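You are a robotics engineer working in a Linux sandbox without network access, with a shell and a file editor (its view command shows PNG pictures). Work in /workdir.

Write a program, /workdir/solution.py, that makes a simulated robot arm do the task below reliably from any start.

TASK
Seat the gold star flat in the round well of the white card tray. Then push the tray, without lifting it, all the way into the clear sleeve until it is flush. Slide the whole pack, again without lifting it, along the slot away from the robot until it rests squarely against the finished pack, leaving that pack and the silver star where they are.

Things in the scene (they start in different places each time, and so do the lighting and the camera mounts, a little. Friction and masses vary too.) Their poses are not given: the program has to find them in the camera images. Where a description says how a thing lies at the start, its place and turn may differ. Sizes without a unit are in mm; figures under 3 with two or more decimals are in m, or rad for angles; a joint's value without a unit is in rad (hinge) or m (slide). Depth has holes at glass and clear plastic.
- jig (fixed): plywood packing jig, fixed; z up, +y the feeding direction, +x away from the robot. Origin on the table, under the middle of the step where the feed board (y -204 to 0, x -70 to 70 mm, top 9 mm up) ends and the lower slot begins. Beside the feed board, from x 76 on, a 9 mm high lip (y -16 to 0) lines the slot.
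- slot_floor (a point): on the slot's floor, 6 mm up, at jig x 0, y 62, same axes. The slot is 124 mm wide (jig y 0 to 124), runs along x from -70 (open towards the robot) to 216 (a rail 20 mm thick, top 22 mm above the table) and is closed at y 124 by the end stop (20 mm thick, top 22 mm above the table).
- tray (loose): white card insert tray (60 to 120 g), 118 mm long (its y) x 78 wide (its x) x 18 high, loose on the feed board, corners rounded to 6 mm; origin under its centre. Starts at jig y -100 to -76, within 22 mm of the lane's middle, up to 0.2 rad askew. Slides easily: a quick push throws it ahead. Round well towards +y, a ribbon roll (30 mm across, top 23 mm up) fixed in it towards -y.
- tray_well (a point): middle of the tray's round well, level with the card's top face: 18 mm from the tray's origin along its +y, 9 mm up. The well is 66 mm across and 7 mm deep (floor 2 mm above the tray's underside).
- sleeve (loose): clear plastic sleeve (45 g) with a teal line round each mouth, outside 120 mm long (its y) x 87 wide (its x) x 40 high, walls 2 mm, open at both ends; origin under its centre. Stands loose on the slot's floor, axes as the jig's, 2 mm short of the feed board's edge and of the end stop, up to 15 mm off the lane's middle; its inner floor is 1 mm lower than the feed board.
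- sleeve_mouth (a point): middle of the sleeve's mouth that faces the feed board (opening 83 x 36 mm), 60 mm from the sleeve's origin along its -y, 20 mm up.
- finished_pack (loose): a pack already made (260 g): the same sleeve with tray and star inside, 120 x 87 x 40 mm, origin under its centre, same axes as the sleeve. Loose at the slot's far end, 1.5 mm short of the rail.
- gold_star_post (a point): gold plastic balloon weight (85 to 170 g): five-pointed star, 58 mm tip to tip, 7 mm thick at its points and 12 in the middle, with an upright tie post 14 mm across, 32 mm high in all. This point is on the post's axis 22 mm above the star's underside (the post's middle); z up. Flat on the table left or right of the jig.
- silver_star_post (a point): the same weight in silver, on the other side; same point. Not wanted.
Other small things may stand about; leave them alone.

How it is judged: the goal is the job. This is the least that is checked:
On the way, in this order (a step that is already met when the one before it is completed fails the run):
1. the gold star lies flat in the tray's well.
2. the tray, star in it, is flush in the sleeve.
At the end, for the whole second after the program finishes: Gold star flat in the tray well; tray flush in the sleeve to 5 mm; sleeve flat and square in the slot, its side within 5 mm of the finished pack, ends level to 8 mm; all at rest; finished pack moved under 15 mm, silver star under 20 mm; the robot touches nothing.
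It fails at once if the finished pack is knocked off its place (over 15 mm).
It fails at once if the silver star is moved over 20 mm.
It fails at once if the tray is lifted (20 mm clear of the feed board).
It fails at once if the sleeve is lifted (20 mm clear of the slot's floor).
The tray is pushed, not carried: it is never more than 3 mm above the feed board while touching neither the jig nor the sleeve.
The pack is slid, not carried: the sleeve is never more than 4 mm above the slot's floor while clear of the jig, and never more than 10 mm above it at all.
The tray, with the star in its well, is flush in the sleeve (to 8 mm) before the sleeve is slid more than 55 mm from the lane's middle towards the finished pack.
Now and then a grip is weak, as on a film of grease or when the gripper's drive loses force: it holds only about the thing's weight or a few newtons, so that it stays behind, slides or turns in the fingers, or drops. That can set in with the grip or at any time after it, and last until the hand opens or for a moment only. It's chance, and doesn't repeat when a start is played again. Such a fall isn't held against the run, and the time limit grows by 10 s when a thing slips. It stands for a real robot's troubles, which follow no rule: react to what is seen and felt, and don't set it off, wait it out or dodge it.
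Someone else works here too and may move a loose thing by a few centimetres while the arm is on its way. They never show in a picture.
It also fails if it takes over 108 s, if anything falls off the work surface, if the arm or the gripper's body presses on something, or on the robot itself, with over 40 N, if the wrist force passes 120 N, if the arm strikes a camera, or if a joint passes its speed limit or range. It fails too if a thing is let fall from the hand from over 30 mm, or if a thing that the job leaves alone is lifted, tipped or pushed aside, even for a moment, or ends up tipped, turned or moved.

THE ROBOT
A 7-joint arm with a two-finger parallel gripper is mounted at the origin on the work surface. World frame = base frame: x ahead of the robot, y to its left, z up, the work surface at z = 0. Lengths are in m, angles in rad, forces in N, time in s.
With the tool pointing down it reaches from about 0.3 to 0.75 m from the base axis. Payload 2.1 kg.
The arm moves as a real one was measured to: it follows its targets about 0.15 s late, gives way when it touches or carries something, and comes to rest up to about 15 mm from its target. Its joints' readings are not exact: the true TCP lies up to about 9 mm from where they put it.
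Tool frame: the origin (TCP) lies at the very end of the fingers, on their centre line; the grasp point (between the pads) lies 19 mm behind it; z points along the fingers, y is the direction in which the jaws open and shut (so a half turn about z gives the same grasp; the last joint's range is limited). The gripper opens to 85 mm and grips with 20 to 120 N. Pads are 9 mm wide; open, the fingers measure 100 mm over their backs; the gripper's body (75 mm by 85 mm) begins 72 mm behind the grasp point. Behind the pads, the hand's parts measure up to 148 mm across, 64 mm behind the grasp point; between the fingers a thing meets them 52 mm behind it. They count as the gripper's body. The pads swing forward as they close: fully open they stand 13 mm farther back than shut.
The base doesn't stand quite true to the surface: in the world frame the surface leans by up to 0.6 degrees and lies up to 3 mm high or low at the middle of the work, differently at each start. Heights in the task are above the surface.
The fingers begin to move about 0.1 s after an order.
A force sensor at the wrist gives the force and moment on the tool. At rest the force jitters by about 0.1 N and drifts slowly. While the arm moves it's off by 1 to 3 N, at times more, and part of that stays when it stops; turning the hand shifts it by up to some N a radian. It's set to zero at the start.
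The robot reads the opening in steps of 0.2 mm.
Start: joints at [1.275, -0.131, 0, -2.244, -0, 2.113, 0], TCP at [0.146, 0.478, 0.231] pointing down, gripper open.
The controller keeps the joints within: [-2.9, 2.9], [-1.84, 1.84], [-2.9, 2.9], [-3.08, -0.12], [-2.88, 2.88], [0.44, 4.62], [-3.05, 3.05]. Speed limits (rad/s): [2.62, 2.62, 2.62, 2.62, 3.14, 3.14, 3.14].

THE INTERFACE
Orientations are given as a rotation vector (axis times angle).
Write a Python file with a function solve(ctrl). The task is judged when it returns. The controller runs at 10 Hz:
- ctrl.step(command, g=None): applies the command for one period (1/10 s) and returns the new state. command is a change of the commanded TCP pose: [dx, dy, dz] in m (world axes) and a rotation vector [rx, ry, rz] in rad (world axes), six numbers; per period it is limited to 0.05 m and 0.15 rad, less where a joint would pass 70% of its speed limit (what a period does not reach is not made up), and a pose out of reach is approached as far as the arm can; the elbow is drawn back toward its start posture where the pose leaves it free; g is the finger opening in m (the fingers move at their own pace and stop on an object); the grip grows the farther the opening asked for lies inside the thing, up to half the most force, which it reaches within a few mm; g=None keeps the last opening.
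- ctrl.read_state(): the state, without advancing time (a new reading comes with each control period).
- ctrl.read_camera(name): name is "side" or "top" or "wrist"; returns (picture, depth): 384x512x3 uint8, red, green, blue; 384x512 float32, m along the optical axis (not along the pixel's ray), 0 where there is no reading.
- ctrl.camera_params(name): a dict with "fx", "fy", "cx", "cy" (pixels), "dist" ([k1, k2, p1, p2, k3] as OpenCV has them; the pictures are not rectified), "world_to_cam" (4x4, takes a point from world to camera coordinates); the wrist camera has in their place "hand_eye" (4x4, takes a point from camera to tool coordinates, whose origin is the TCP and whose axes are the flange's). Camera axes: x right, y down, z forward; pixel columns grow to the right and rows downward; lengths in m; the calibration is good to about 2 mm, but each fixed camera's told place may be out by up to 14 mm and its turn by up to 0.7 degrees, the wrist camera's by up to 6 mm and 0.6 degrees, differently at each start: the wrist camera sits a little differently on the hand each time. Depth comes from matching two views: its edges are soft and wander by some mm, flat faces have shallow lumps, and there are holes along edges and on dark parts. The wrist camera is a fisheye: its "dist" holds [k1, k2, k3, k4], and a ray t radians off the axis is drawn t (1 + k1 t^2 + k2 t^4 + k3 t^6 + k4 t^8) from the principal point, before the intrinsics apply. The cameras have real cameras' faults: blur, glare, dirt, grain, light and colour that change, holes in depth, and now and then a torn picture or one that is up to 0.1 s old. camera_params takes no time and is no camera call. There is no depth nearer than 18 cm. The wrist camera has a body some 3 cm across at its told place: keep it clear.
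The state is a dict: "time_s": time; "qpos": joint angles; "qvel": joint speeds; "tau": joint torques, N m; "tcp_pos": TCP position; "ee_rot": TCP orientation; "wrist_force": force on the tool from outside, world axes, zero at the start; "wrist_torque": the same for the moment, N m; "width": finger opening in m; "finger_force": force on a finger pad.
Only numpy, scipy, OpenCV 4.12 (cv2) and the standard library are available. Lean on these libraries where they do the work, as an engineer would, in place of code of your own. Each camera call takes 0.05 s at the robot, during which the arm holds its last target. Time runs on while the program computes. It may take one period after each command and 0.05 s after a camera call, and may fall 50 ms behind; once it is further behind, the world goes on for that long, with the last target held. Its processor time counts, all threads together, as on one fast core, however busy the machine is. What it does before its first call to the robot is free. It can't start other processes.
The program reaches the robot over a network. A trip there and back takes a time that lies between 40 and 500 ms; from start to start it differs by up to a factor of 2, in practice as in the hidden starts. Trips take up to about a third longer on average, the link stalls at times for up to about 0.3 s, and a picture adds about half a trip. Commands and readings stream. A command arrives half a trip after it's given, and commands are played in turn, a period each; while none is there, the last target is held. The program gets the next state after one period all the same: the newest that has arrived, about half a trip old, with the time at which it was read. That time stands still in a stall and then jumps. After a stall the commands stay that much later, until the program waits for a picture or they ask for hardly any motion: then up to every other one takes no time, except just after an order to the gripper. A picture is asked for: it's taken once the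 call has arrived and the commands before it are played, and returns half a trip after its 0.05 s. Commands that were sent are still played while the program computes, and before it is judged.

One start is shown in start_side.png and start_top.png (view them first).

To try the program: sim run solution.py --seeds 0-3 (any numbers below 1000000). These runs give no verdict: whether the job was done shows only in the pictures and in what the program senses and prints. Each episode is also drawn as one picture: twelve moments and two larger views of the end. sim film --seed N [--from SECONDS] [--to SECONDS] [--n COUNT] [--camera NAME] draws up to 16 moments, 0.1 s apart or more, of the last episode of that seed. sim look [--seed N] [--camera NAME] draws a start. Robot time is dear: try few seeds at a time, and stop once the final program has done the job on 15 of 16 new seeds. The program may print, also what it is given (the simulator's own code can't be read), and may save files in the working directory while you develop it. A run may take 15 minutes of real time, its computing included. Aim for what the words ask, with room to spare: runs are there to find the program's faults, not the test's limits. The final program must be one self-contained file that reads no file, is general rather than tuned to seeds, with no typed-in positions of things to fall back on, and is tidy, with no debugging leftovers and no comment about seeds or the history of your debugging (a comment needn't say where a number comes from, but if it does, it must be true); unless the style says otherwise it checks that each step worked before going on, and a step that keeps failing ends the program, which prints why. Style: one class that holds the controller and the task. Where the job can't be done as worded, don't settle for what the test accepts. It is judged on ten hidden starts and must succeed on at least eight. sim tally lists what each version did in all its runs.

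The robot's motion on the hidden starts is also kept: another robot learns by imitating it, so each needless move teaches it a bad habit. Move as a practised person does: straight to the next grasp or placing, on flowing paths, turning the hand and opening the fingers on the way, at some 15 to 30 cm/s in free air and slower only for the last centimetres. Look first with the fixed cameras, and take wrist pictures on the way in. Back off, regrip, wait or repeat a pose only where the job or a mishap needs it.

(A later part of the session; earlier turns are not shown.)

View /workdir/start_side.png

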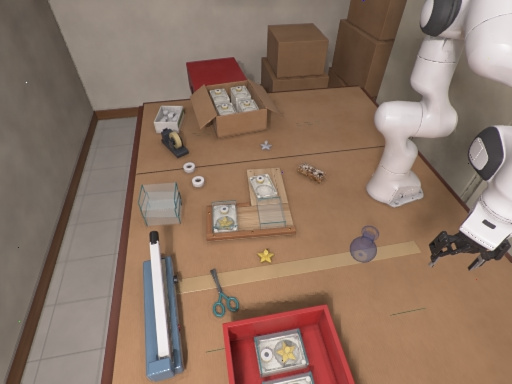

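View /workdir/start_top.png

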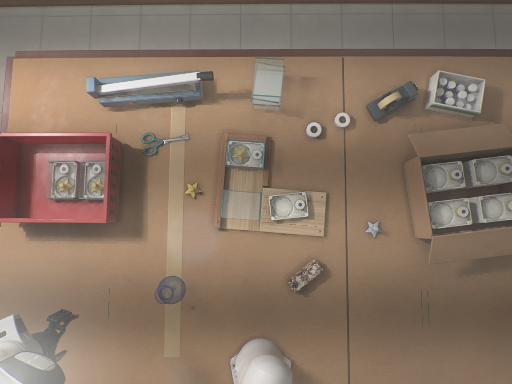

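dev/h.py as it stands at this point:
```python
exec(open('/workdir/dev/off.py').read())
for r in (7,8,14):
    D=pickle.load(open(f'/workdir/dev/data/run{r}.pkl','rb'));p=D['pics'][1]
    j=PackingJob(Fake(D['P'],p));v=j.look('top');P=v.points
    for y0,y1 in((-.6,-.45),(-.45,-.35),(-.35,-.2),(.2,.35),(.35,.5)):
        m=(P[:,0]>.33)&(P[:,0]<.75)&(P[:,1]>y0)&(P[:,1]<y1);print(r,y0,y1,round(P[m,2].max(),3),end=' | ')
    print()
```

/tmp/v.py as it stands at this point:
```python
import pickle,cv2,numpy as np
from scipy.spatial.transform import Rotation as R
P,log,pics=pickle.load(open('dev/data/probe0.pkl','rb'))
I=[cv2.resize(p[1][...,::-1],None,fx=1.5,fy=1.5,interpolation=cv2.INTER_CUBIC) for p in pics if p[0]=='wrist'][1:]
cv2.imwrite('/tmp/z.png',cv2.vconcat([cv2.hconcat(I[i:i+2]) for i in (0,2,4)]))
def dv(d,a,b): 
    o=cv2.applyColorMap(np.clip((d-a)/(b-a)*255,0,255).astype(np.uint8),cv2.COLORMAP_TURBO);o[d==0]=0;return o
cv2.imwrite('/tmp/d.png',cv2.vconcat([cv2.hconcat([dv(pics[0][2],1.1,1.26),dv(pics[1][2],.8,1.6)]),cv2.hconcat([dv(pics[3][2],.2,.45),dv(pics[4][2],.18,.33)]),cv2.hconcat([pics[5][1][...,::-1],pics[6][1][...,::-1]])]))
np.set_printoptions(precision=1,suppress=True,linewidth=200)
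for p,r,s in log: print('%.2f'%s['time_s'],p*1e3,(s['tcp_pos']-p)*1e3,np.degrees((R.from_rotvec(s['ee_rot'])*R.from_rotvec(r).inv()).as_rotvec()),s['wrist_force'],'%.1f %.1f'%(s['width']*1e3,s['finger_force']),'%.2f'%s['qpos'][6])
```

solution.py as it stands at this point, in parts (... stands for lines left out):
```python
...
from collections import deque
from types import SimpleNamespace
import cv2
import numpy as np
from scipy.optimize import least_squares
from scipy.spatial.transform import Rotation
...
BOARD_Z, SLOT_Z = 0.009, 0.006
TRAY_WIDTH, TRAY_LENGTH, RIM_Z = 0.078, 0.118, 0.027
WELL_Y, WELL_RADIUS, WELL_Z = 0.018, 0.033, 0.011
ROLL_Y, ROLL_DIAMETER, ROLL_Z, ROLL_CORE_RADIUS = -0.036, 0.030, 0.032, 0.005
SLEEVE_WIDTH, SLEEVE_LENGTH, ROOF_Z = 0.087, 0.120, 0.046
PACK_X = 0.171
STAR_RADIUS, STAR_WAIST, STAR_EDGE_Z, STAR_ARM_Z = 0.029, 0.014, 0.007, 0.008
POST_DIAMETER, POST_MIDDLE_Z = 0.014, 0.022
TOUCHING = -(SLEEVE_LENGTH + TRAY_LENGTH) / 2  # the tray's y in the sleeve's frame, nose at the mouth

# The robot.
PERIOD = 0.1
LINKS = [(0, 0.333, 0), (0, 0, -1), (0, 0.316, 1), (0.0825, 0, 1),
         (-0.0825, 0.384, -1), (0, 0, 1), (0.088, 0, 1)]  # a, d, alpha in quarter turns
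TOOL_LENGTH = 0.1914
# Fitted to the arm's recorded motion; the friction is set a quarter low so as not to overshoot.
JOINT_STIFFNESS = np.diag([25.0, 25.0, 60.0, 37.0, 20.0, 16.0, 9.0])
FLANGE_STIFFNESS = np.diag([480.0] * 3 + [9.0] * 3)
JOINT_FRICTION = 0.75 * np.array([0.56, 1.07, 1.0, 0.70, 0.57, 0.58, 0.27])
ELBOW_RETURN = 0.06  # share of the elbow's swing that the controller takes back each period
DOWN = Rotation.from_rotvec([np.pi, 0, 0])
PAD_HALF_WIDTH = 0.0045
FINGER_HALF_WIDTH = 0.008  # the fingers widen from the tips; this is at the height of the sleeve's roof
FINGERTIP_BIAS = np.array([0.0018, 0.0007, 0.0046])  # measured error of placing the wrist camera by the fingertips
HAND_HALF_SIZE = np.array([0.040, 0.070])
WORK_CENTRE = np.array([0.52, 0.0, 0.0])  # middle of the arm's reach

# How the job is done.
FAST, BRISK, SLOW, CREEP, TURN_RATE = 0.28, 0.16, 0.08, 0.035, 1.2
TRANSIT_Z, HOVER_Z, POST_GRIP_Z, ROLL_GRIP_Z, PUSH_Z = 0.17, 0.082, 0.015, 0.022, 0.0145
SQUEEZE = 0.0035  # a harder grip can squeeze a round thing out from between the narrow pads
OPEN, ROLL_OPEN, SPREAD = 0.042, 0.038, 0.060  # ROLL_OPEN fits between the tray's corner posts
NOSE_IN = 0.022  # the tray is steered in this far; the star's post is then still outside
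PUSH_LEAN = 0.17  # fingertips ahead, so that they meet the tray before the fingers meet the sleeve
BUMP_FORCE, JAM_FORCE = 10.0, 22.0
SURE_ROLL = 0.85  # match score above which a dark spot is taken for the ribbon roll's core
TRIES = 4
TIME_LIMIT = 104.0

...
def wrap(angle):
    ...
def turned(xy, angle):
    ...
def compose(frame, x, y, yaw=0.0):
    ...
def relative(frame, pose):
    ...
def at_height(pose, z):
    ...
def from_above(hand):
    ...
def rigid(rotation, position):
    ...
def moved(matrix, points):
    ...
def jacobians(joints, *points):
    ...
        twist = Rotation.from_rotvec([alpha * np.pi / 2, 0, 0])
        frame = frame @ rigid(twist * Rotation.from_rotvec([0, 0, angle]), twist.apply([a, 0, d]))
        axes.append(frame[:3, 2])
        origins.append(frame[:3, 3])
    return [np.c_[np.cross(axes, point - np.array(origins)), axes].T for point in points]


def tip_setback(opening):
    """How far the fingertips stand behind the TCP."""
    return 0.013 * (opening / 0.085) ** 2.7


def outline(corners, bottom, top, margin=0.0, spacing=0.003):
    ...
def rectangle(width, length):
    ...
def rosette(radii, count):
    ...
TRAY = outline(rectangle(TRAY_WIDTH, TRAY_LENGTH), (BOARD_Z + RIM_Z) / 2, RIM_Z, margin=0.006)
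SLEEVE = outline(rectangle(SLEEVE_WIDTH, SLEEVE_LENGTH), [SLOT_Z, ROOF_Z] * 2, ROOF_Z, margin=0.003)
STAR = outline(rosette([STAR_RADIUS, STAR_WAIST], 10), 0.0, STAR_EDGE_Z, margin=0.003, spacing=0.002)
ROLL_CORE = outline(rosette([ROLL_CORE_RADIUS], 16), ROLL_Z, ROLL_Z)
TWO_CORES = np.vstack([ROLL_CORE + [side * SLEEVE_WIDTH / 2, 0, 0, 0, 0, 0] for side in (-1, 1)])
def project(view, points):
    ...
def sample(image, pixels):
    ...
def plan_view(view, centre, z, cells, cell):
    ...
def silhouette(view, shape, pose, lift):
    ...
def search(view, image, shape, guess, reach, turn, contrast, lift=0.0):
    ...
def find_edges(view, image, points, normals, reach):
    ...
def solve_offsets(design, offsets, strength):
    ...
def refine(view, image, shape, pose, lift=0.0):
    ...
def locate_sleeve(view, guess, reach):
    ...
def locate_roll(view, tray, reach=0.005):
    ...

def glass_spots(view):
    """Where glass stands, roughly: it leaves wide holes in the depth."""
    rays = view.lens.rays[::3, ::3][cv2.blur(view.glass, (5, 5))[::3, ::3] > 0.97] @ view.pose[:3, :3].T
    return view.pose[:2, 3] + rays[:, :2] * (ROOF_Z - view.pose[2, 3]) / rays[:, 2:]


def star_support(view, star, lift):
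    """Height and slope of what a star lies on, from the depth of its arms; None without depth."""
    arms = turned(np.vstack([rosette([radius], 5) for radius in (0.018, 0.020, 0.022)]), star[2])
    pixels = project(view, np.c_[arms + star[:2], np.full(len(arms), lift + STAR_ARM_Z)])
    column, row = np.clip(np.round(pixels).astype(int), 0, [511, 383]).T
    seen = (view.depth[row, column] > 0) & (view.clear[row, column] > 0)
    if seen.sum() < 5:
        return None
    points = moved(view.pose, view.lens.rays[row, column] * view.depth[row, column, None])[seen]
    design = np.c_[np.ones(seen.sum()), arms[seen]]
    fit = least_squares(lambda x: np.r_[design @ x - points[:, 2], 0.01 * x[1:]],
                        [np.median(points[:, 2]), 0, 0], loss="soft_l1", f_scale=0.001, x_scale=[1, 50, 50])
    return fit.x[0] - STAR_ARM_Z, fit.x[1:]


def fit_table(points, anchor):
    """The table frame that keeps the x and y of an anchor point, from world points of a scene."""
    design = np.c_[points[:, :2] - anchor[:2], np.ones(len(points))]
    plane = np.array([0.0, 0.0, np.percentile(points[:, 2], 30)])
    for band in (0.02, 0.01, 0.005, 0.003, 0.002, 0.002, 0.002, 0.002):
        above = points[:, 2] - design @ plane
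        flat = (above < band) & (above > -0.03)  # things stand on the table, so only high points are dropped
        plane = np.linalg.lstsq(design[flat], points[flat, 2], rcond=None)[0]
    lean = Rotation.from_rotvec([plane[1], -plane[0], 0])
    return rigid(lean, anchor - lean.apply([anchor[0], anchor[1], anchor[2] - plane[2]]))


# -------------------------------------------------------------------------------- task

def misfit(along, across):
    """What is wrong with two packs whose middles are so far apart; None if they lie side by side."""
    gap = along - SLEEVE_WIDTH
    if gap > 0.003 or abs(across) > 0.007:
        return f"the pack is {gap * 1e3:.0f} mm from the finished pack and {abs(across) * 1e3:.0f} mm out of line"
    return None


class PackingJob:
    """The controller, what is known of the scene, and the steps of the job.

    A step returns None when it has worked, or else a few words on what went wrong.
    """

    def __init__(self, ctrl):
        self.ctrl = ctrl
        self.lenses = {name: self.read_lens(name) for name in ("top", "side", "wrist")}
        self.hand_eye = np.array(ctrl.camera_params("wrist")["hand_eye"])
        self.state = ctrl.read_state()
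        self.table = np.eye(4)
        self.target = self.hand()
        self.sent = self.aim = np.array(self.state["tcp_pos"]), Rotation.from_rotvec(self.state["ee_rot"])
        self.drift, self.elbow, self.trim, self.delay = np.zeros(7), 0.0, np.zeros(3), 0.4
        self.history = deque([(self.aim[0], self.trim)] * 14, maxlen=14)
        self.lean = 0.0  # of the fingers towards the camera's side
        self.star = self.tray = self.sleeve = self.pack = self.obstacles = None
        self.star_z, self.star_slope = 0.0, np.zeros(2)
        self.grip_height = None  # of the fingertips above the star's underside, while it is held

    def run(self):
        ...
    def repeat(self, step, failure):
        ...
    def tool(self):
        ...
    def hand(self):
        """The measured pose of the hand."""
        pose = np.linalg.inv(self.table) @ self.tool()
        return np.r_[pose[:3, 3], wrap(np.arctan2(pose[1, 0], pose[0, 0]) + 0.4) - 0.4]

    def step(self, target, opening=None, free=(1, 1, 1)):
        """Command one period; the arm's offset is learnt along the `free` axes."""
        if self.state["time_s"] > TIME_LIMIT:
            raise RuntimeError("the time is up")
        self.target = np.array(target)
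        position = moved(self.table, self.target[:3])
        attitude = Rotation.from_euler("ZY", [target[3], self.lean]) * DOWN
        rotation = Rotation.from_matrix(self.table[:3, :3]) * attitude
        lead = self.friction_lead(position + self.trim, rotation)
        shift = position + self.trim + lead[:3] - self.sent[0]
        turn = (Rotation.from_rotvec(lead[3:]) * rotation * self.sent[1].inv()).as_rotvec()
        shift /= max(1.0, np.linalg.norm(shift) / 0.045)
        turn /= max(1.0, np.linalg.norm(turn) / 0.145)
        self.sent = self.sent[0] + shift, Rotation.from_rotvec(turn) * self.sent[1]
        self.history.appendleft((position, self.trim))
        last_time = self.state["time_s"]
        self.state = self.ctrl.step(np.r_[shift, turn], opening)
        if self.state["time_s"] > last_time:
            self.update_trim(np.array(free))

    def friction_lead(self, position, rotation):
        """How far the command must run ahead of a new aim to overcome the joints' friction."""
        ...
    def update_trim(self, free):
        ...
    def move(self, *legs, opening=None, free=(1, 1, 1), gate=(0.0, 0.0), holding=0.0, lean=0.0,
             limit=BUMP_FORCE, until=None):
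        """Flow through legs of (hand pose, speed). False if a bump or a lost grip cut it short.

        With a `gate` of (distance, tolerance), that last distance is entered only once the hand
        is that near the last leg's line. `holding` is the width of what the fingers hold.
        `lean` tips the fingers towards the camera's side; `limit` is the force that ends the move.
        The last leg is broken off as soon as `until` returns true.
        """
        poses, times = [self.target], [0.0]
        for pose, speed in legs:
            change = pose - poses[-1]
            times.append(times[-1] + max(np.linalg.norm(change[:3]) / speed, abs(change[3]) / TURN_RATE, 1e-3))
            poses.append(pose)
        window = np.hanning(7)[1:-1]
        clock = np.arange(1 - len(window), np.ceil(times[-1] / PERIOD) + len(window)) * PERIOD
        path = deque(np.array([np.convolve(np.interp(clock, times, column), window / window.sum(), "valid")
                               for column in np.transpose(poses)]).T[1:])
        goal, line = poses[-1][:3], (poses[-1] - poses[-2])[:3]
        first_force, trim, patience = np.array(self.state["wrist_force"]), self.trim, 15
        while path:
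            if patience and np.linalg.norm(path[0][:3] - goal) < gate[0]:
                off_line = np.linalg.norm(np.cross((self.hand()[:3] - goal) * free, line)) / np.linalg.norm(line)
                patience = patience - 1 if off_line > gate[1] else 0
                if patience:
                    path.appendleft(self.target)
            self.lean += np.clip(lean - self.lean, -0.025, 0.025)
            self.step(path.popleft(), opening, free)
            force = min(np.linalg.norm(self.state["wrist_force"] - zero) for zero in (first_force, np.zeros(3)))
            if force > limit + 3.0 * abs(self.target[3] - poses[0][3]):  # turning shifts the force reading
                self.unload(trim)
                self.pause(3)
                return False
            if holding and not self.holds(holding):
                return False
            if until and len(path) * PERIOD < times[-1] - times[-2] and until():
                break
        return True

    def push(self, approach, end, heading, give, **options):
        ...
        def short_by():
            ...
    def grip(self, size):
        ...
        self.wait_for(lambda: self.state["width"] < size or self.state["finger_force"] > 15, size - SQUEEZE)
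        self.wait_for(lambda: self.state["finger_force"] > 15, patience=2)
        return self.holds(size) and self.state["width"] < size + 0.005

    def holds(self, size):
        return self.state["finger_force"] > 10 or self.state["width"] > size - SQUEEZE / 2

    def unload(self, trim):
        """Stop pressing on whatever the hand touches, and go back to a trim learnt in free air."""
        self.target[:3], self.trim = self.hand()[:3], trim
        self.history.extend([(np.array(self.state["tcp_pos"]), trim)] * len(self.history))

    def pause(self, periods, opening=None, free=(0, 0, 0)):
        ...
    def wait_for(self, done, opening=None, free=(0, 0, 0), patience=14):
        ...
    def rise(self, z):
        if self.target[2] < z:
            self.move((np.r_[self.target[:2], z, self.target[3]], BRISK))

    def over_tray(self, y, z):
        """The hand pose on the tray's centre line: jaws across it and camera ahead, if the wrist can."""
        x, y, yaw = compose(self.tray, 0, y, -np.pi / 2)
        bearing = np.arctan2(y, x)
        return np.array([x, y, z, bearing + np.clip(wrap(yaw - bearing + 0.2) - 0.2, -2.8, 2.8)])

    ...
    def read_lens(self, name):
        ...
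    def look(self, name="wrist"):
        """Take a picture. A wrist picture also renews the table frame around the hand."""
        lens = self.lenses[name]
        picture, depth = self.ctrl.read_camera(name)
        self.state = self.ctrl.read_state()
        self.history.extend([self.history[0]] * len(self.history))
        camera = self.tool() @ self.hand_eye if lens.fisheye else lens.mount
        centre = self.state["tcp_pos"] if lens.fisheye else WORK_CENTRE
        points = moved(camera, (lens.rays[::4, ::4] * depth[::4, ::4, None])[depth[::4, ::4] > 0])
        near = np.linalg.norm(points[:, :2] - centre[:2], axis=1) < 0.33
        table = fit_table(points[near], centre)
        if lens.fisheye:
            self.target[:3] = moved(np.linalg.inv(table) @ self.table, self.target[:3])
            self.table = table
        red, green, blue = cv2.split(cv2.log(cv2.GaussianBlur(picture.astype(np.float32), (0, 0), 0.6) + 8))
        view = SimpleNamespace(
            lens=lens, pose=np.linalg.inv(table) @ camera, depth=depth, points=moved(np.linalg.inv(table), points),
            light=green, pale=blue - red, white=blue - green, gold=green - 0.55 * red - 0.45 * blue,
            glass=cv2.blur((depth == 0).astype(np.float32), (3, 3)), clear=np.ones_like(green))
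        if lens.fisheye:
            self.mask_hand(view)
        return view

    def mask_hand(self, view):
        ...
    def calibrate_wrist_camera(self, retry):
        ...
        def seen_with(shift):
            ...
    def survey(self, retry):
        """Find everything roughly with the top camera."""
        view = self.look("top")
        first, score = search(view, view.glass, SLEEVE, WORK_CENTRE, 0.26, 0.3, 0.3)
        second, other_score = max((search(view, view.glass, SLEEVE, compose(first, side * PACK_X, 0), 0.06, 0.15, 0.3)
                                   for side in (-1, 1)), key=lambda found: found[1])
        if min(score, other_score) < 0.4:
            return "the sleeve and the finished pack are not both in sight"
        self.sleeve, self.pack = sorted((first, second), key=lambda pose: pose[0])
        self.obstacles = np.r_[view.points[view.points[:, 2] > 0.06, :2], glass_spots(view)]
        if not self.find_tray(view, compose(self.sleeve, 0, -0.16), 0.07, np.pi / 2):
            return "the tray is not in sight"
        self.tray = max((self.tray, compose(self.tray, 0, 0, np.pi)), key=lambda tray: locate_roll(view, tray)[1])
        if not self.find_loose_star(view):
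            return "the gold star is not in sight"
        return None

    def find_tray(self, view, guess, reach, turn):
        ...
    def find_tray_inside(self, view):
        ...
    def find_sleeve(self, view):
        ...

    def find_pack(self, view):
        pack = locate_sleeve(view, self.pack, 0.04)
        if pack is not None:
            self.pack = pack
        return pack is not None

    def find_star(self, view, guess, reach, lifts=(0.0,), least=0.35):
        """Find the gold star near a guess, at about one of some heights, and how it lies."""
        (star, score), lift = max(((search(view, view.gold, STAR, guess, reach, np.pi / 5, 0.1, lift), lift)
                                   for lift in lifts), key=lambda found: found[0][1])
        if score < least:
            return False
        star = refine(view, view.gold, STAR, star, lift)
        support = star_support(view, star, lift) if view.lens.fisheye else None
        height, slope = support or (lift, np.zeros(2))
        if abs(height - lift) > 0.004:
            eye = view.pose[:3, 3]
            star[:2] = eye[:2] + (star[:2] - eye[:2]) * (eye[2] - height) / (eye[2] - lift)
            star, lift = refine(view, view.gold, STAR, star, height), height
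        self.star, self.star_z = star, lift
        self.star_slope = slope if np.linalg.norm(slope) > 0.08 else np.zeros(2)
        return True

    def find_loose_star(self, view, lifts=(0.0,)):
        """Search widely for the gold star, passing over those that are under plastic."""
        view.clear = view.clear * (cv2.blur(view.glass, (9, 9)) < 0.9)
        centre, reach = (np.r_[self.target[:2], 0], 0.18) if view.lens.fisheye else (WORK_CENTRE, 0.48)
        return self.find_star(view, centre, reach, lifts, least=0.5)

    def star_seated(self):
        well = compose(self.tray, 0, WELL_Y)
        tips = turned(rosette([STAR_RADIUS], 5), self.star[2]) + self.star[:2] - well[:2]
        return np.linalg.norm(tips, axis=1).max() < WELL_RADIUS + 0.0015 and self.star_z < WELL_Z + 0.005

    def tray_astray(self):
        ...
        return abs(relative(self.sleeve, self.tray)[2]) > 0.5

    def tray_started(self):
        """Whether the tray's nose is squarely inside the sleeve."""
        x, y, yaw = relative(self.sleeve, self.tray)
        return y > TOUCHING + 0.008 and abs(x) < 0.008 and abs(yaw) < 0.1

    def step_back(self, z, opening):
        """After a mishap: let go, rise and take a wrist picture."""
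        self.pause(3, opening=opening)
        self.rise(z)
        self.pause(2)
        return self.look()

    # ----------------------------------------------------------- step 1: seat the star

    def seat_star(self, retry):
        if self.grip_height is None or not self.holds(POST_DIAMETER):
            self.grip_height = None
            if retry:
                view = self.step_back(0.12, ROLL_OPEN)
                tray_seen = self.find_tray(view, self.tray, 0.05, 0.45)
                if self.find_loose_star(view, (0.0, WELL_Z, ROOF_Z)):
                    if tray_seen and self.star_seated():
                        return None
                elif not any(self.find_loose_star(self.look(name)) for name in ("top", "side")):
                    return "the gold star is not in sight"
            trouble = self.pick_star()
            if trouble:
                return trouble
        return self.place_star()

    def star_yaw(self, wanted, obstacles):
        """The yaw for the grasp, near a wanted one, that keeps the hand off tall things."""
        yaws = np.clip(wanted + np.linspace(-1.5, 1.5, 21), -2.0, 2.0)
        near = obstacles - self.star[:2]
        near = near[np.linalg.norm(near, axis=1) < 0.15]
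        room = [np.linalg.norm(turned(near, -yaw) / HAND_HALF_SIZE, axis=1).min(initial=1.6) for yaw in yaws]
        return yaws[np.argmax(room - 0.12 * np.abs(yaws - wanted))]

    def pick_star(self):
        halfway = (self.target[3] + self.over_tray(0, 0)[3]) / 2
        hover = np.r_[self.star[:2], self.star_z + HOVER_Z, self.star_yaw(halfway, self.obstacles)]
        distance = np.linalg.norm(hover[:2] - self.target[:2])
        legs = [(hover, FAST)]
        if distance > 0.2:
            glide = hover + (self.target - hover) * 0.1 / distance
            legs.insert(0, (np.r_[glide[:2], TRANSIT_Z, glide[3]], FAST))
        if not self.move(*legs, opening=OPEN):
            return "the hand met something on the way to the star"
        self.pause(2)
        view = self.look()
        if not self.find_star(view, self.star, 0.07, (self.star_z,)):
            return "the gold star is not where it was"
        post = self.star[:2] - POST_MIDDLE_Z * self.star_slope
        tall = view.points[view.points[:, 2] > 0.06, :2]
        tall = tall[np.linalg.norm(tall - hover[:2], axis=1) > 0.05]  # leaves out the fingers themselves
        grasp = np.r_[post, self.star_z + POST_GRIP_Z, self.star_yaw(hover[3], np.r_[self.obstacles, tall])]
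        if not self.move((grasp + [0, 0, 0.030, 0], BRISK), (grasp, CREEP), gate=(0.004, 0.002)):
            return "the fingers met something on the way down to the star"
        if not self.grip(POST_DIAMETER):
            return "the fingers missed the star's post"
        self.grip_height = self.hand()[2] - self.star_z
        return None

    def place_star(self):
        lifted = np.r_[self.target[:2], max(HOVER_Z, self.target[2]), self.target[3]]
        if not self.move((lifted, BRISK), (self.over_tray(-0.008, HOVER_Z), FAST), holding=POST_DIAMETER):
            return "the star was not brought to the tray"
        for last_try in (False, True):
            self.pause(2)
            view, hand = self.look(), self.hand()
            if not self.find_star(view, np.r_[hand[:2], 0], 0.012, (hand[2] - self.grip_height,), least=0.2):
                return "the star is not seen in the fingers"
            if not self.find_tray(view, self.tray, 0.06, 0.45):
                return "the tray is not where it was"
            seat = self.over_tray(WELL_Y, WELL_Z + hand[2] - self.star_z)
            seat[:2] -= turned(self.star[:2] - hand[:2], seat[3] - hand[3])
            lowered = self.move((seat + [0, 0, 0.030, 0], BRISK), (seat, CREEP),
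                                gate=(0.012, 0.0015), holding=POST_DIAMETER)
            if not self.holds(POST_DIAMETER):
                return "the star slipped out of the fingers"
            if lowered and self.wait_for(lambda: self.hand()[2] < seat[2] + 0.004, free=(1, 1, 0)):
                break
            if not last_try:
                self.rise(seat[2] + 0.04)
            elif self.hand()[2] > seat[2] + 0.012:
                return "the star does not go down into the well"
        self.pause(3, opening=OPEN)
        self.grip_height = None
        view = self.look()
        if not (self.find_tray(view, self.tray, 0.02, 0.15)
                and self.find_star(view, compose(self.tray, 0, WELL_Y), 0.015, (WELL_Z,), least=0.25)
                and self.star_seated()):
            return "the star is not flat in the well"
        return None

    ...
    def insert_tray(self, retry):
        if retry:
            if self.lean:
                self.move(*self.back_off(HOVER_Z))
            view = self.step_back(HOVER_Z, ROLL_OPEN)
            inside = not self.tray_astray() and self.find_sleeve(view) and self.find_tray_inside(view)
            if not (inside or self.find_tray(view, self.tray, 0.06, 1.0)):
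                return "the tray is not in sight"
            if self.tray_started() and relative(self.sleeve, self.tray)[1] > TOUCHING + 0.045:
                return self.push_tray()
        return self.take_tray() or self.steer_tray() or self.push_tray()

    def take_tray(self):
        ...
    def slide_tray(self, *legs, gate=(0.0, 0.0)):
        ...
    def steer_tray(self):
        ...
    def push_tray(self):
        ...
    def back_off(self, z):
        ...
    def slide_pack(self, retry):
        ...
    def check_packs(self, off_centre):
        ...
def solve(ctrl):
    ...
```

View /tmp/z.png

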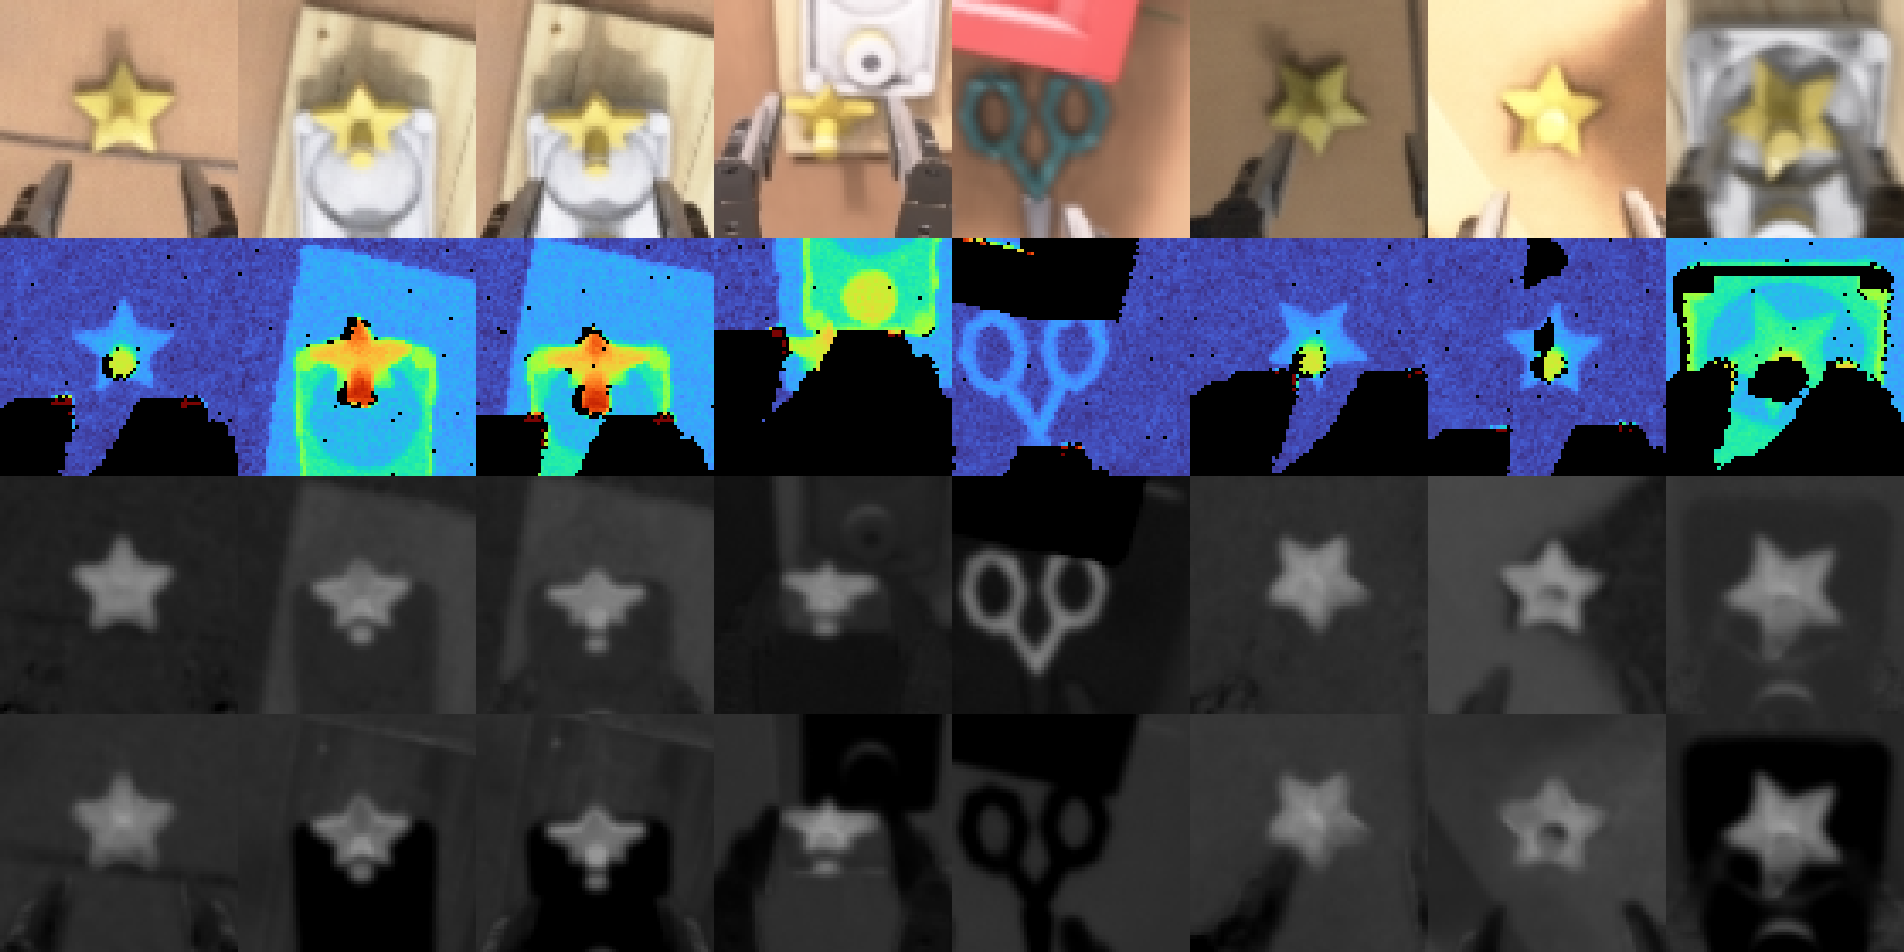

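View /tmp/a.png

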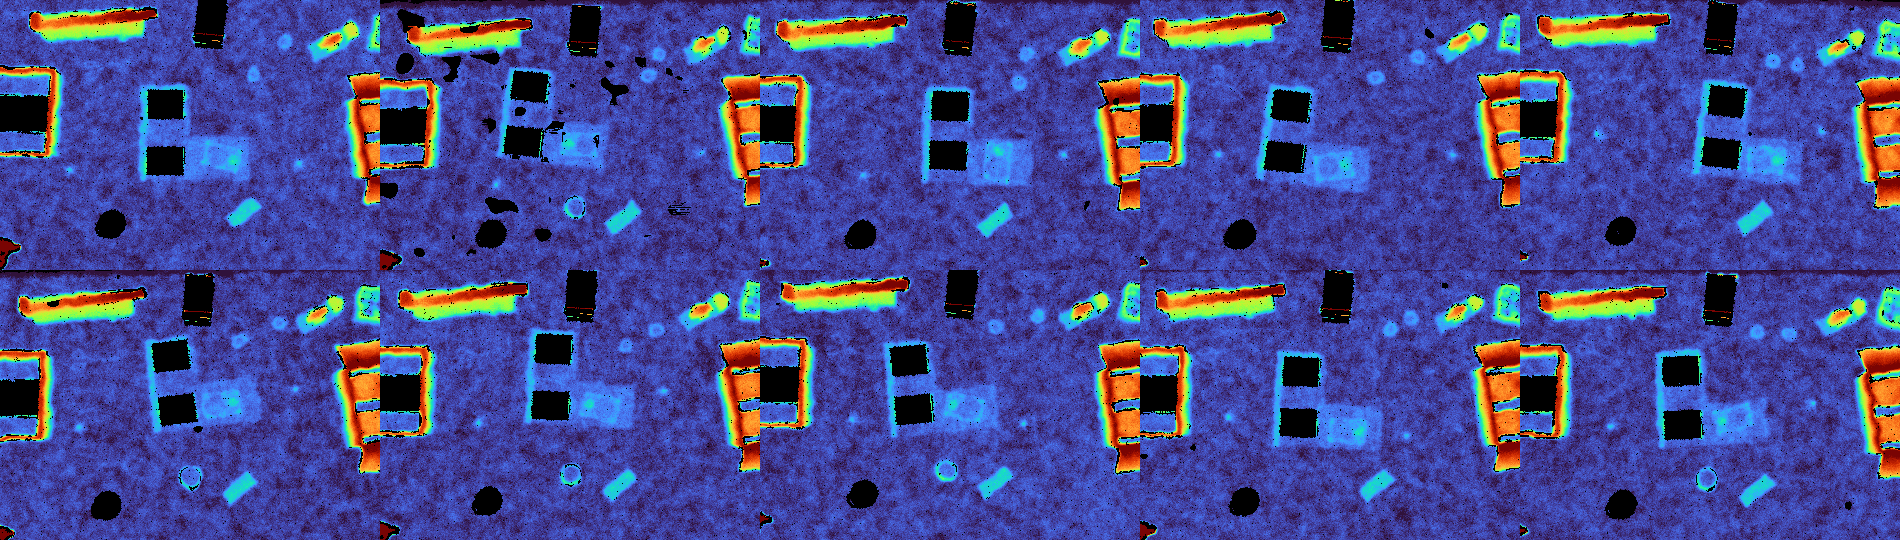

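```bash
cd /workdir; cp solution.py dev/v8.py; python3 - <<'E'
s=open('solution.py').read()
def R(a,b):
    global s
    assert s.count(a)==1,(s.count(a),a)
    s=s.replace(a,b)
def between(a,b,new):
    global s
    i=s.index(a);j=s.index(b,i);s=s[:i]+new+s[j:]
R('''POST_DIAMETER, POST_MIDDLE_Z = 0.014, 0.022
''','''POST_DIAMETER = 0.014
STAR_PROFILE = np.array([[0, 32], [7, 32], [7, 11], [29, 7], [29, 0], [0, 0]]) / 1e3  # radius, height
''')
R('''DOWN = Rotation''','''UP = np.array([0.0, 0.0, 1.0])
DOWN = Rotation''')
R('''WORK_CENTRE =''','''WRIST_RANGE = 2.8  # of the hand's yaw, either way from the arm's bearing
WORK_CENTRE =''')
R('''TRANSIT_Z, HOVER_Z, POST_GRIP_Z, ROLL_GRIP_Z, PUSH_Z = 0.17, 0.082, 0.015, 0.022, 0.0145
''','''TRANSIT_Z, SEARCH_Z, HOVER_Z = 0.17, 0.115, 0.082
POST_GRIP_Z, ROLL_GRIP_Z, PUSH_Z = 0.015, 0.022, 0.0145
''')
R('''OPEN, ROLL_OPEN, SPREAD = 0.042, 0.038, 0.060  # ROLL_OPEN fits between the tray's corner posts
''','''OPEN, POST_OPEN, ROLL_OPEN, SPREAD = 0.042, 0.034, 0.038, 0.060  # ROLL_OPEN fits between the tray's corner posts
LEAN_RANGE = (-0.65, 0.85)  # keeps the wrist camera and the wrist off the table
''')
R('TRIES = 4','TRIES = 6')
between('def star_support(','def fit_table(','''def star_support(view, star, lift):
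    """Height of what a flat star lies on, from the depth of its arms; `lift` if they have no depth."""
    arms = turned(np.vstack([rosette([radius], 5) for radius in (0.018, 0.020, 0.022)]), star[2])
    pixels = project(view, np.c_[arms + star[:2], np.full(len(arms), lift + STAR_ARM_Z)])
    column, row = np.clip(np.round(pixels).astype(int), 0, [511, 383]).T
    seen = (view.depth[row, column] > 0) & (view.clear[row, column] > 0)
    points = moved(view.pose, view.lens.rays[row, column] * view.depth[row, column, None])[seen]
    return np.median(points[:, 2]) - STAR_ARM_Z if len(points) >= 5 else lift


def gold_points(view, near, reach):
    """The surface points of the most golden patch within reach of a place."""
    points = moved(view.pose, view.lens.rays * view.depth[..., None])
    valid = (view.depth > 0) & (view.clear > 0) & (np.linalg.norm(points[..., :2] - near, axis=2) < reach)
    if not valid.any():
        return np.zeros((0, 3))
    gold = np.where(valid, view.gold - np.median(view.gold[valid]), 0)
    _, peak, _, (column, row) = cv2.minMaxLoc(cv2.GaussianBlur(gold, (0, 0), 2.0))
    labels = cv2.connectedComponents(cv2.dilate(np.uint8(gold > max(0.6 * peak, 0.08)), np.ones((3, 3))))[1]
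    return points[(labels == labels[row, column]) & (labels > 0) & (gold > 0.6 * peak)]


def fit_star(points):
    """The middle of a star's underside and the axis of its post, however it lies; None if it is no star."""
    if len(points) < 80:
        return None
    points = points[::1 + len(points) // 200]
    corners, sides = STAR_PROFILE[:-1], np.diff(STAR_PROFILE, axis=0)

    def axis_of(tilt):
        return Rotation.from_rotvec([-tilt[1], tilt[0], 0]).apply(UP)

    def distances(x):
        axis = axis_of(x[3:])
        along = (points - x[:3]) @ axis
        local = np.c_[np.linalg.norm(points - x[:3] - along[:, None] * axis, axis=1), along][:, None] - corners
        share = np.clip(np.sum(local * sides, axis=2) / np.sum(sides ** 2, axis=1), 0, 1)
        return np.linalg.norm(local - share[..., None] * sides, axis=2).min(axis=1)

    tilts = np.vstack([[0, 0], rosette([0.8], 6), rosette([2.0], 4)])
    best = min((least_squares(distances, np.r_[points.mean(axis=0) - 0.013 * axis_of(tilt), tilt], loss="soft_l1",
                              f_scale=0.001, x_scale=[1, 1, 1, 50, 50], ftol=1e-3, max_nfev=25) for tilt in tilts),
               key=lambda fit: fit.cost)
    return (best.x[:3], axis_of(best.x[3:])) if np.percentile(best.fun, 80) < 0.003 else None


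''')
R('''        self.table = np.eye(4)
        self.target = self.hand()
''','''        self.table, self.target = np.eye(4), np.zeros(4)
        self.target = self.hand()
''')
R('self.star_z, self.star_slope = 0.0, np.zeros(2)','self.star_z, self.star_axis = 0.0, UP')
R('''        return np.r_[pose[:3, 3], wrap(np.arctan2(pose[1, 0], pose[0, 0]) + 0.4) - 0.4]''',
'''        return np.r_[pose[:3, 3], self.target[3] + wrap(np.arctan2(pose[1, 0], pose[0, 0]) - self.target[3])]''')
R('''            self.update_trim(np.array(free))
''','''            self.update_trim(np.array(free))
        if self.holds_star():
            self.star[:2] = self.hand()[:2]
''')
R('''        while path:
''','''        lean_step = max(0.025, abs(lean - self.lean) / 12)
        path.extend([path[-1]] * (int(np.ceil(abs(lean - self.lean) / lean_step)) - len(path)))
        while path:
''')
R('np.clip(lean - self.lean, -0.025, 0.025)','np.clip(lean - self.lean, -lean_step, lean_step)')
R('''    def unload(self''','''    def holds_star(self):
        return self.grip_height is not None and self.holds(POST_DIAMETER)

    def unload(self''')
R('''        x, y, yaw = compose(self.tray, 0, y, -np.pi / 2)
        bearing = np.arctan2(y, x)
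        return np.array([x, y, z, bearing + np.clip(wrap(yaw - bearing + 0.2) - 0.2, -2.8, 2.8)])
''','''        pose = compose(self.tray, 0, y, -np.pi / 2)
        return np.r_[pose[:2], z, wrist_yaw(pose, pose[2])]
''')
R('''def tip_setback(''','''def wrist_yaw(place, yaw):
    """The yaw nearest to a wanted one that the wrist can take up over a place."""
    bearing = np.arctan2(place[1], place[0])
    return bearing + np.clip(wrap(yaw - bearing + 0.2) - 0.2, -WRIST_RANGE, WRIST_RANGE)


def tip_setback(''')
R('''            light=green, pale=blue - red, white=blue - green, gold=green - 0.55 * red - 0.45 * blue,
''','''            light=green, pale=blue - red, white=blue - green, gold=np.minimum(green, red) - 0.55 * red - 0.45 * blue,
''')
R('if not self.find_loose_star(view):\n            return "the gold star is not in sight"\n        return None\n\n    def find_tray(','if not self.find_loose_star(view, WORK_CENTRE, 0.48):\n            return "the gold star is not in sight"\n        return None\n\n    def find_tray(')
between('    def find_star(self','    def star_seated(','''    def find_star(self, view, guess, reach, lift=0.0, least=0.35):
        """Find the gold star near a guess, lying flat at about a given height."""
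        star, score = search(view, view.gold, STAR, guess, reach, np.pi / 5, 0.1, lift)
        if score < least:
            return False
        star = refine(view, view.gold, STAR, star, lift)
        height = star_support(view, star, lift) if view.lens.fisheye else lift
        if abs(height - lift) > 0.004:
            eye = view.pose[:3, 3]
            star[:2] = eye[:2] + (star[:2] - eye[:2]) * (eye[2] - height) / (eye[2] - lift)
            star, lift = refine(view, view.gold, STAR, star, height), height
        self.star, self.star_z, self.star_axis = star, lift, UP
        return True

    def find_loose_star(self, view, centre, reach):
        """Search a fixed camera's picture for the gold star, passing over those that are under plastic."""
        view.clear = view.clear * (cv2.blur(view.glass, (9, 9)) < 0.9)
        return self.find_star(view, centre, reach, least=0.5)

    def find_fallen_star(self, view):
        """Find the gold star by its depth, since it may have come to rest tilted or on top of something."""
        found = fit_star(gold_points(view, self.star[:2], 0.13))
        if found is None:
            return False
        base, self.star_axis = found
        self.star, self.star_z = np.r_[base[:2], 0], base[2]
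        if self.star_axis[2] > np.cos(0.1):
            self.find_star(view, self.star, 0.008, self.star_z)
        return True

''')
R('''        return np.linalg.norm(tips, axis=1).max() < WELL_RADIUS + 0.0015 and self.star_z < WELL_Z + 0.005
''','''        inside = np.linalg.norm(tips, axis=1).max() < WELL_RADIUS + 0.0015
        return inside and self.star_z < WELL_Z + 0.005 and self.star_axis[2] > np.cos(0.1)
''')
between('    def step_back(','    # ------','')
between('    def seat_star(','    def star_yaw(','''    def seat_star(self, retry):
        if not self.holds_star():
            self.grip_height = None
            view = self.look_for_lost_star() if retry else self.look_at_star()
            if view is None:
                return "the gold star is not where it was"
            at_well = np.linalg.norm(relative(compose(self.tray, 0, WELL_Y), self.star)[:2]) < 0.04
            if at_well and self.find_tray(view, self.tray, 0.05, 0.45) and self.star_seated():
                return None
            trouble = self.pick_star(view)
            if trouble:
                return trouble
        return self.place_star()

''')
between('    def pick_star(','    def place_star(','''    def hover(self, pose, above):
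        """Go to a pose, high over the things on a long way, and take a wrist picture there; None after a bump."""
        distance, legs = np.linalg.norm(pose[:2] - self.target[:2]), [(pose, FAST)]
        if distance > 0.2:
            glide = pose + (self.target - pose) * 0.1 / distance
            legs.insert(0, (at_height(from_above(glide), TRANSIT_Z), FAST))
        if self.target[2] < above:
            legs.insert(0, (at_height(from_above(self.target), above), BRISK))
        if not self.move(*legs, opening=OPEN):
            return None
        self.pause(2)
        return self.look()

    def look_at_star(self):
        """Go to the star and return a wrist picture in which it was found, or None."""
        halfway = (self.target[3] + self.over_tray(0, 0)[3]) / 2
        view = self.hover(np.r_[self.star[:2], HOVER_Z, self.star_yaw(halfway, self.obstacles)], HOVER_Z)
        return view if view and self.find_star(view, self.star, 0.07) else None

    def look_for_lost_star(self):
        """The same after a mishap: look where the star was last, then wherever a fixed camera sees it."""
        if self.target[2] < HOVER_Z - 0.005:
            self.pause(3, opening=POST_OPEN)
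        for camera in (None, "top", "side"):
            if camera is None or self.find_loose_star(self.look(camera), self.star, 0.25):
                past_star = compose(np.r_[self.star[:2], self.target[3]], 0.03, 0)  # the hand hides less there
                view = self.hover(at_height(past_star, SEARCH_Z), HOVER_Z)
                if view and self.find_fallen_star(view):
                    return view
        return None

    def pick_star(self, view):
        """Grip the post along its axis; a leaning post is met with the jaws level and the hand leaning."""
        axis, base = self.star_axis, np.r_[self.star[:2], self.star_z]
        tall = view.points[view.points[:, 2] > 0.07, :2]
        tall = tall[np.linalg.norm(tall - self.target[:2], axis=1) > 0.05]  # leaves out the fingers themselves
        yaw = self.star_yaw(self.target[3], np.r_[self.obstacles, tall])
        if axis[2] < np.cos(0.2):
            heading = np.arctan2(axis[1], axis[0])
            towards, away = wrist_yaw(base, heading), wrist_yaw(base, heading + np.pi)
            steep = axis[2] < np.cos(LEAN_RANGE[0]) and abs(wrap(towards - heading)) < 0.1
            yaw = towards if steep or abs(towards - yaw) < abs(away - yaw) else away
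        lean = np.clip(np.arctan2(turned(axis[:2], -yaw)[0], axis[2]), *LEAN_RANGE)
        grasp = np.r_[base + POST_GRIP_Z * axis, yaw]
        back = np.r_[turned([np.sin(lean), 0], yaw), np.cos(lean), 0]
        legs = [(grasp + 0.030 * back, BRISK), (grasp, CREEP)]
        if abs(lean) > 0.2:
            legs.insert(0, (grasp + 0.05 * back + [0, 0, 0.02, 0], SLOW))
        if not self.move(*legs, opening=POST_OPEN, gate=(0.004, 0.002), lean=lean):
            return "the fingers met something on the way down to the star"
        if not self.grip(POST_DIAMETER):
            return "the fingers missed the star's post"
        self.grip_height = (self.hand()[:3] - base) @ axis
        return None

''')
R('''        lifted = np.r_[self.target[:2], max(HOVER_Z, self.target[2]), self.target[3]]
''','''        lifted = at_height(from_above(self.target), max(HOVER_Z, self.target[2]))
''')
R('''0.012, (hand[2] - self.grip_height,), least=0.2):
''','''0.012, hand[2] - self.grip_height, least=0.2):
''')
R('''            view, hand = self.look(), self.hand()
            if not self.find_star''','''            view, hand = self.look(), self.hand()
            if not self.holds_star():
                return "the star slipped out of the fingers"
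            if not self.find_star''')
R('''            if not self.holds(POST_DIAMETER):
                return "the star slipped''','''            if not self.holds_star():
                return "the star slipped''')
R('seat[2] + 0.012:','seat[2] + 0.022:')
R('0.015, (WELL_Z,), least','0.015, WELL_Z, least')
R('''            view = self.step_back(HOVER_Z, ROLL_OPEN)
''','''            self.pause(3, opening=ROLL_OPEN)
            self.rise(HOVER_Z)
            self.pause(2)
            view = self.look()
''')
R('self.move((np.r_[self.target[:2], z, self.target[3]], BRISK))','self.move((at_height(from_above(self.target), z), BRISK))')
open('solution.py','w').write(s)
E
awk 'length>120{print FILENAME": "FNR}' solution.py
cat > dev/fit3.py <<'E'
exec(open('/workdir/dev/off.py').read())
O=[]
for r,i,c in ((16,3,(.54,-.3)),(16,4,(.54,-.3)),(16,5,(.503,-.115)),(16,6,(.503,-.115)),(16,7,(.503,-.115)),(16,8,(.503,-.115)),(16,9,(.503,-.115)),(15,3,(.415,-.125)),(15,6,(.71,.42)),(15,2,(.4,-.24)),(12,2,(.584,-.328)),(6,2,(.471,.356)),(8,3,(.55,-.32)),(5,2,None),(7,2,None),(13,2,None),(14,4,(.5,-.054)),(14,6,(.5,-.03)),(8,10,(.52,.05)),(4,2,None),(1,2,None)):
    D=pickle.load(open(f'/workdir/dev/data/run{r}.pkl','rb'));p=D['pics'][i]
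    j=PackingJob(Fake(D['P'],p));j.hand_eye=p['hand_eye'];v=j.look()
    if c is None:c=D['pics'][3]['know']['star'][:2]
    t=time.process_time();P=gold_points(v,np.array(c),.13);f=fit_star(P);t=time.process_time()-t
    ok=f and j.find_star(v,np.r_[f[0][:2],0],.008,f[0][2])
    print(r,i,len(P),'%.2fs'%t,f and (f[0]*1e3,'tilt %.0f az %.0f'%(np.degrees(np.arccos(f[1][2])),np.degrees(np.arctan2(f[1][1],f[1][0])))),ok and (j.star[:2]*1e3,round(j.star_z*1e3,1)))
    o=cv2.resize(p['im'][...,::-1],None,fx=4,fy=4,interpolation=cv2.INTER_CUBIC)
    if len(P):
        for u in project(v,P): cv2.circle(o,(int((u[0]+.5)*4),int((u[1]+.5)*4)),0,(255,0,0),-1)
    if f:
        a=f[1];e=np.cross(a,[1,0,.01]);e/=np.linalg.norm(e);g=np.cross(a,e)
        for rad,h in((.029,.007),(.007,.032)):
            for u in project(v,f[0]+h*a+rosette([rad],30)@np.array([e,g])): cv2.circle(o,(int((u[0]+.5)*4),int((u[1]+.5)*4)),1,(0,0,255),-1)
    u=project(v,np.r_[c,.02][None])[0]*4;O.append(cv2.getRectSubPix(o,(270,270),(float(u[0]),float(u[1]))))
cv2.imwrite('/tmp/z.png',cv2.vconcat([cv2.hconcat(O[i:i+7]) for i in range(0,21,7)]))
E
python3 dev/fit3.py
```

View /tmp/z.png

```text
16 3 307 0.10s (array([ 537., -300.,   -1.]), 'tilt 2 az -146') (array([ 537.3, -299.9]), np.float64(-1.0))
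16 4 337 0.09s (array([ 539.6, -299.7,   -0.7]), 'tilt 1 az -83') (array([ 539.9, -299.4]), np.float64(-0.7))
16 5 397 0.10s (array([ 506. , -119.9,   24.2]), 'tilt 39 az 105') (array([ 505.3, -116.7]), np.float64(28.9))
16 6 305 0.09s (array([ 503.8, -118.7,   24.2]), 'tilt 40 az 104') (array([ 503.1, -115.9]), np.float64(29.2))
16 7 249 0.11s (array([ 507. , -118.8,   23.9]), 'tilt 40 az 106') (array([ 505.1, -115.3]), np.float64(29.2))
16 8 263 0.10s (array([ 504.9, -119.5,   23.9]), 'tilt 39 az 105') (array([ 503.5, -115.5]), np.float64(28.0))
16 9 261 0.13s (array([ 508.1, -126.5,   28.7]), 'tilt 31 az 107') (array([ 508.2, -126.8]), np.float64(28.7))
15 3 94 0.10s (array([ 405.5, -113.5,   15.3]), 'tilt 52 az 178') (array([ 411.7, -115.8]), np.float64(23.0))
15 6 19 0.01s None None
15 2 370 0.08s (array([ 399.2, -241. ,   -0.8]), 'tilt 3 az 153') (array([ 399.2, -241.5]), np.float64(-0.8))
12 2 339 0.09s (array([ 580.5, -327.8,   -1.1]), 'tilt 1 az 162') (array([ 581.4, -328. ]), np.float64(-1.1))
6 2 239 0.08s (array([472.8, 357.9,  -1. ]), 'tilt 1 az 120') (array([472. , 356.3]), np.float64(-1.0))
8 3 318 0.07s (array([ 553.2, -321.7,   -0.4]), 'tilt 2 az 174') (array([ 552.2, -321.5]), np.float64(-0.4))
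5 2 335 0.08s (array([407.6, 279.7,  -1. ]), 'tilt 1 az 58') (array([408.2, 280.4]), np.float64(-1.0))
7 2 329 0.09s (array([ 565.4, -367.8,   -1. ]), 'tilt 2 az 109') (array([ 566.2, -366.9]), np.float64(-1.0))
13 2 395 0.09s (array([ 546.3, -319.8,   -1.1]), 'tilt 0 az -81') (array([ 547.2, -319.9]), np.float64(-1.1))
14 4 313 0.10s (array([501. , -54.2,   9.9]), 'tilt 0 az -117') (array([501.2, -54. ]), np.float64(9.9))
14 6 54 0.01s None None
8 10 0 0.01s None None
4 2 310 0.09s (array([377.5, 266.7,  -0.8]), 'tilt 1 az 178') (array([378.4, 266.7]), np.float64(-0.8))
1 2 337 0.10s (array([377.4, 448.5,  -0.9]), 'tilt 2 az -94') (array([378.5, 448. ]), np.float64(-0.9))
```

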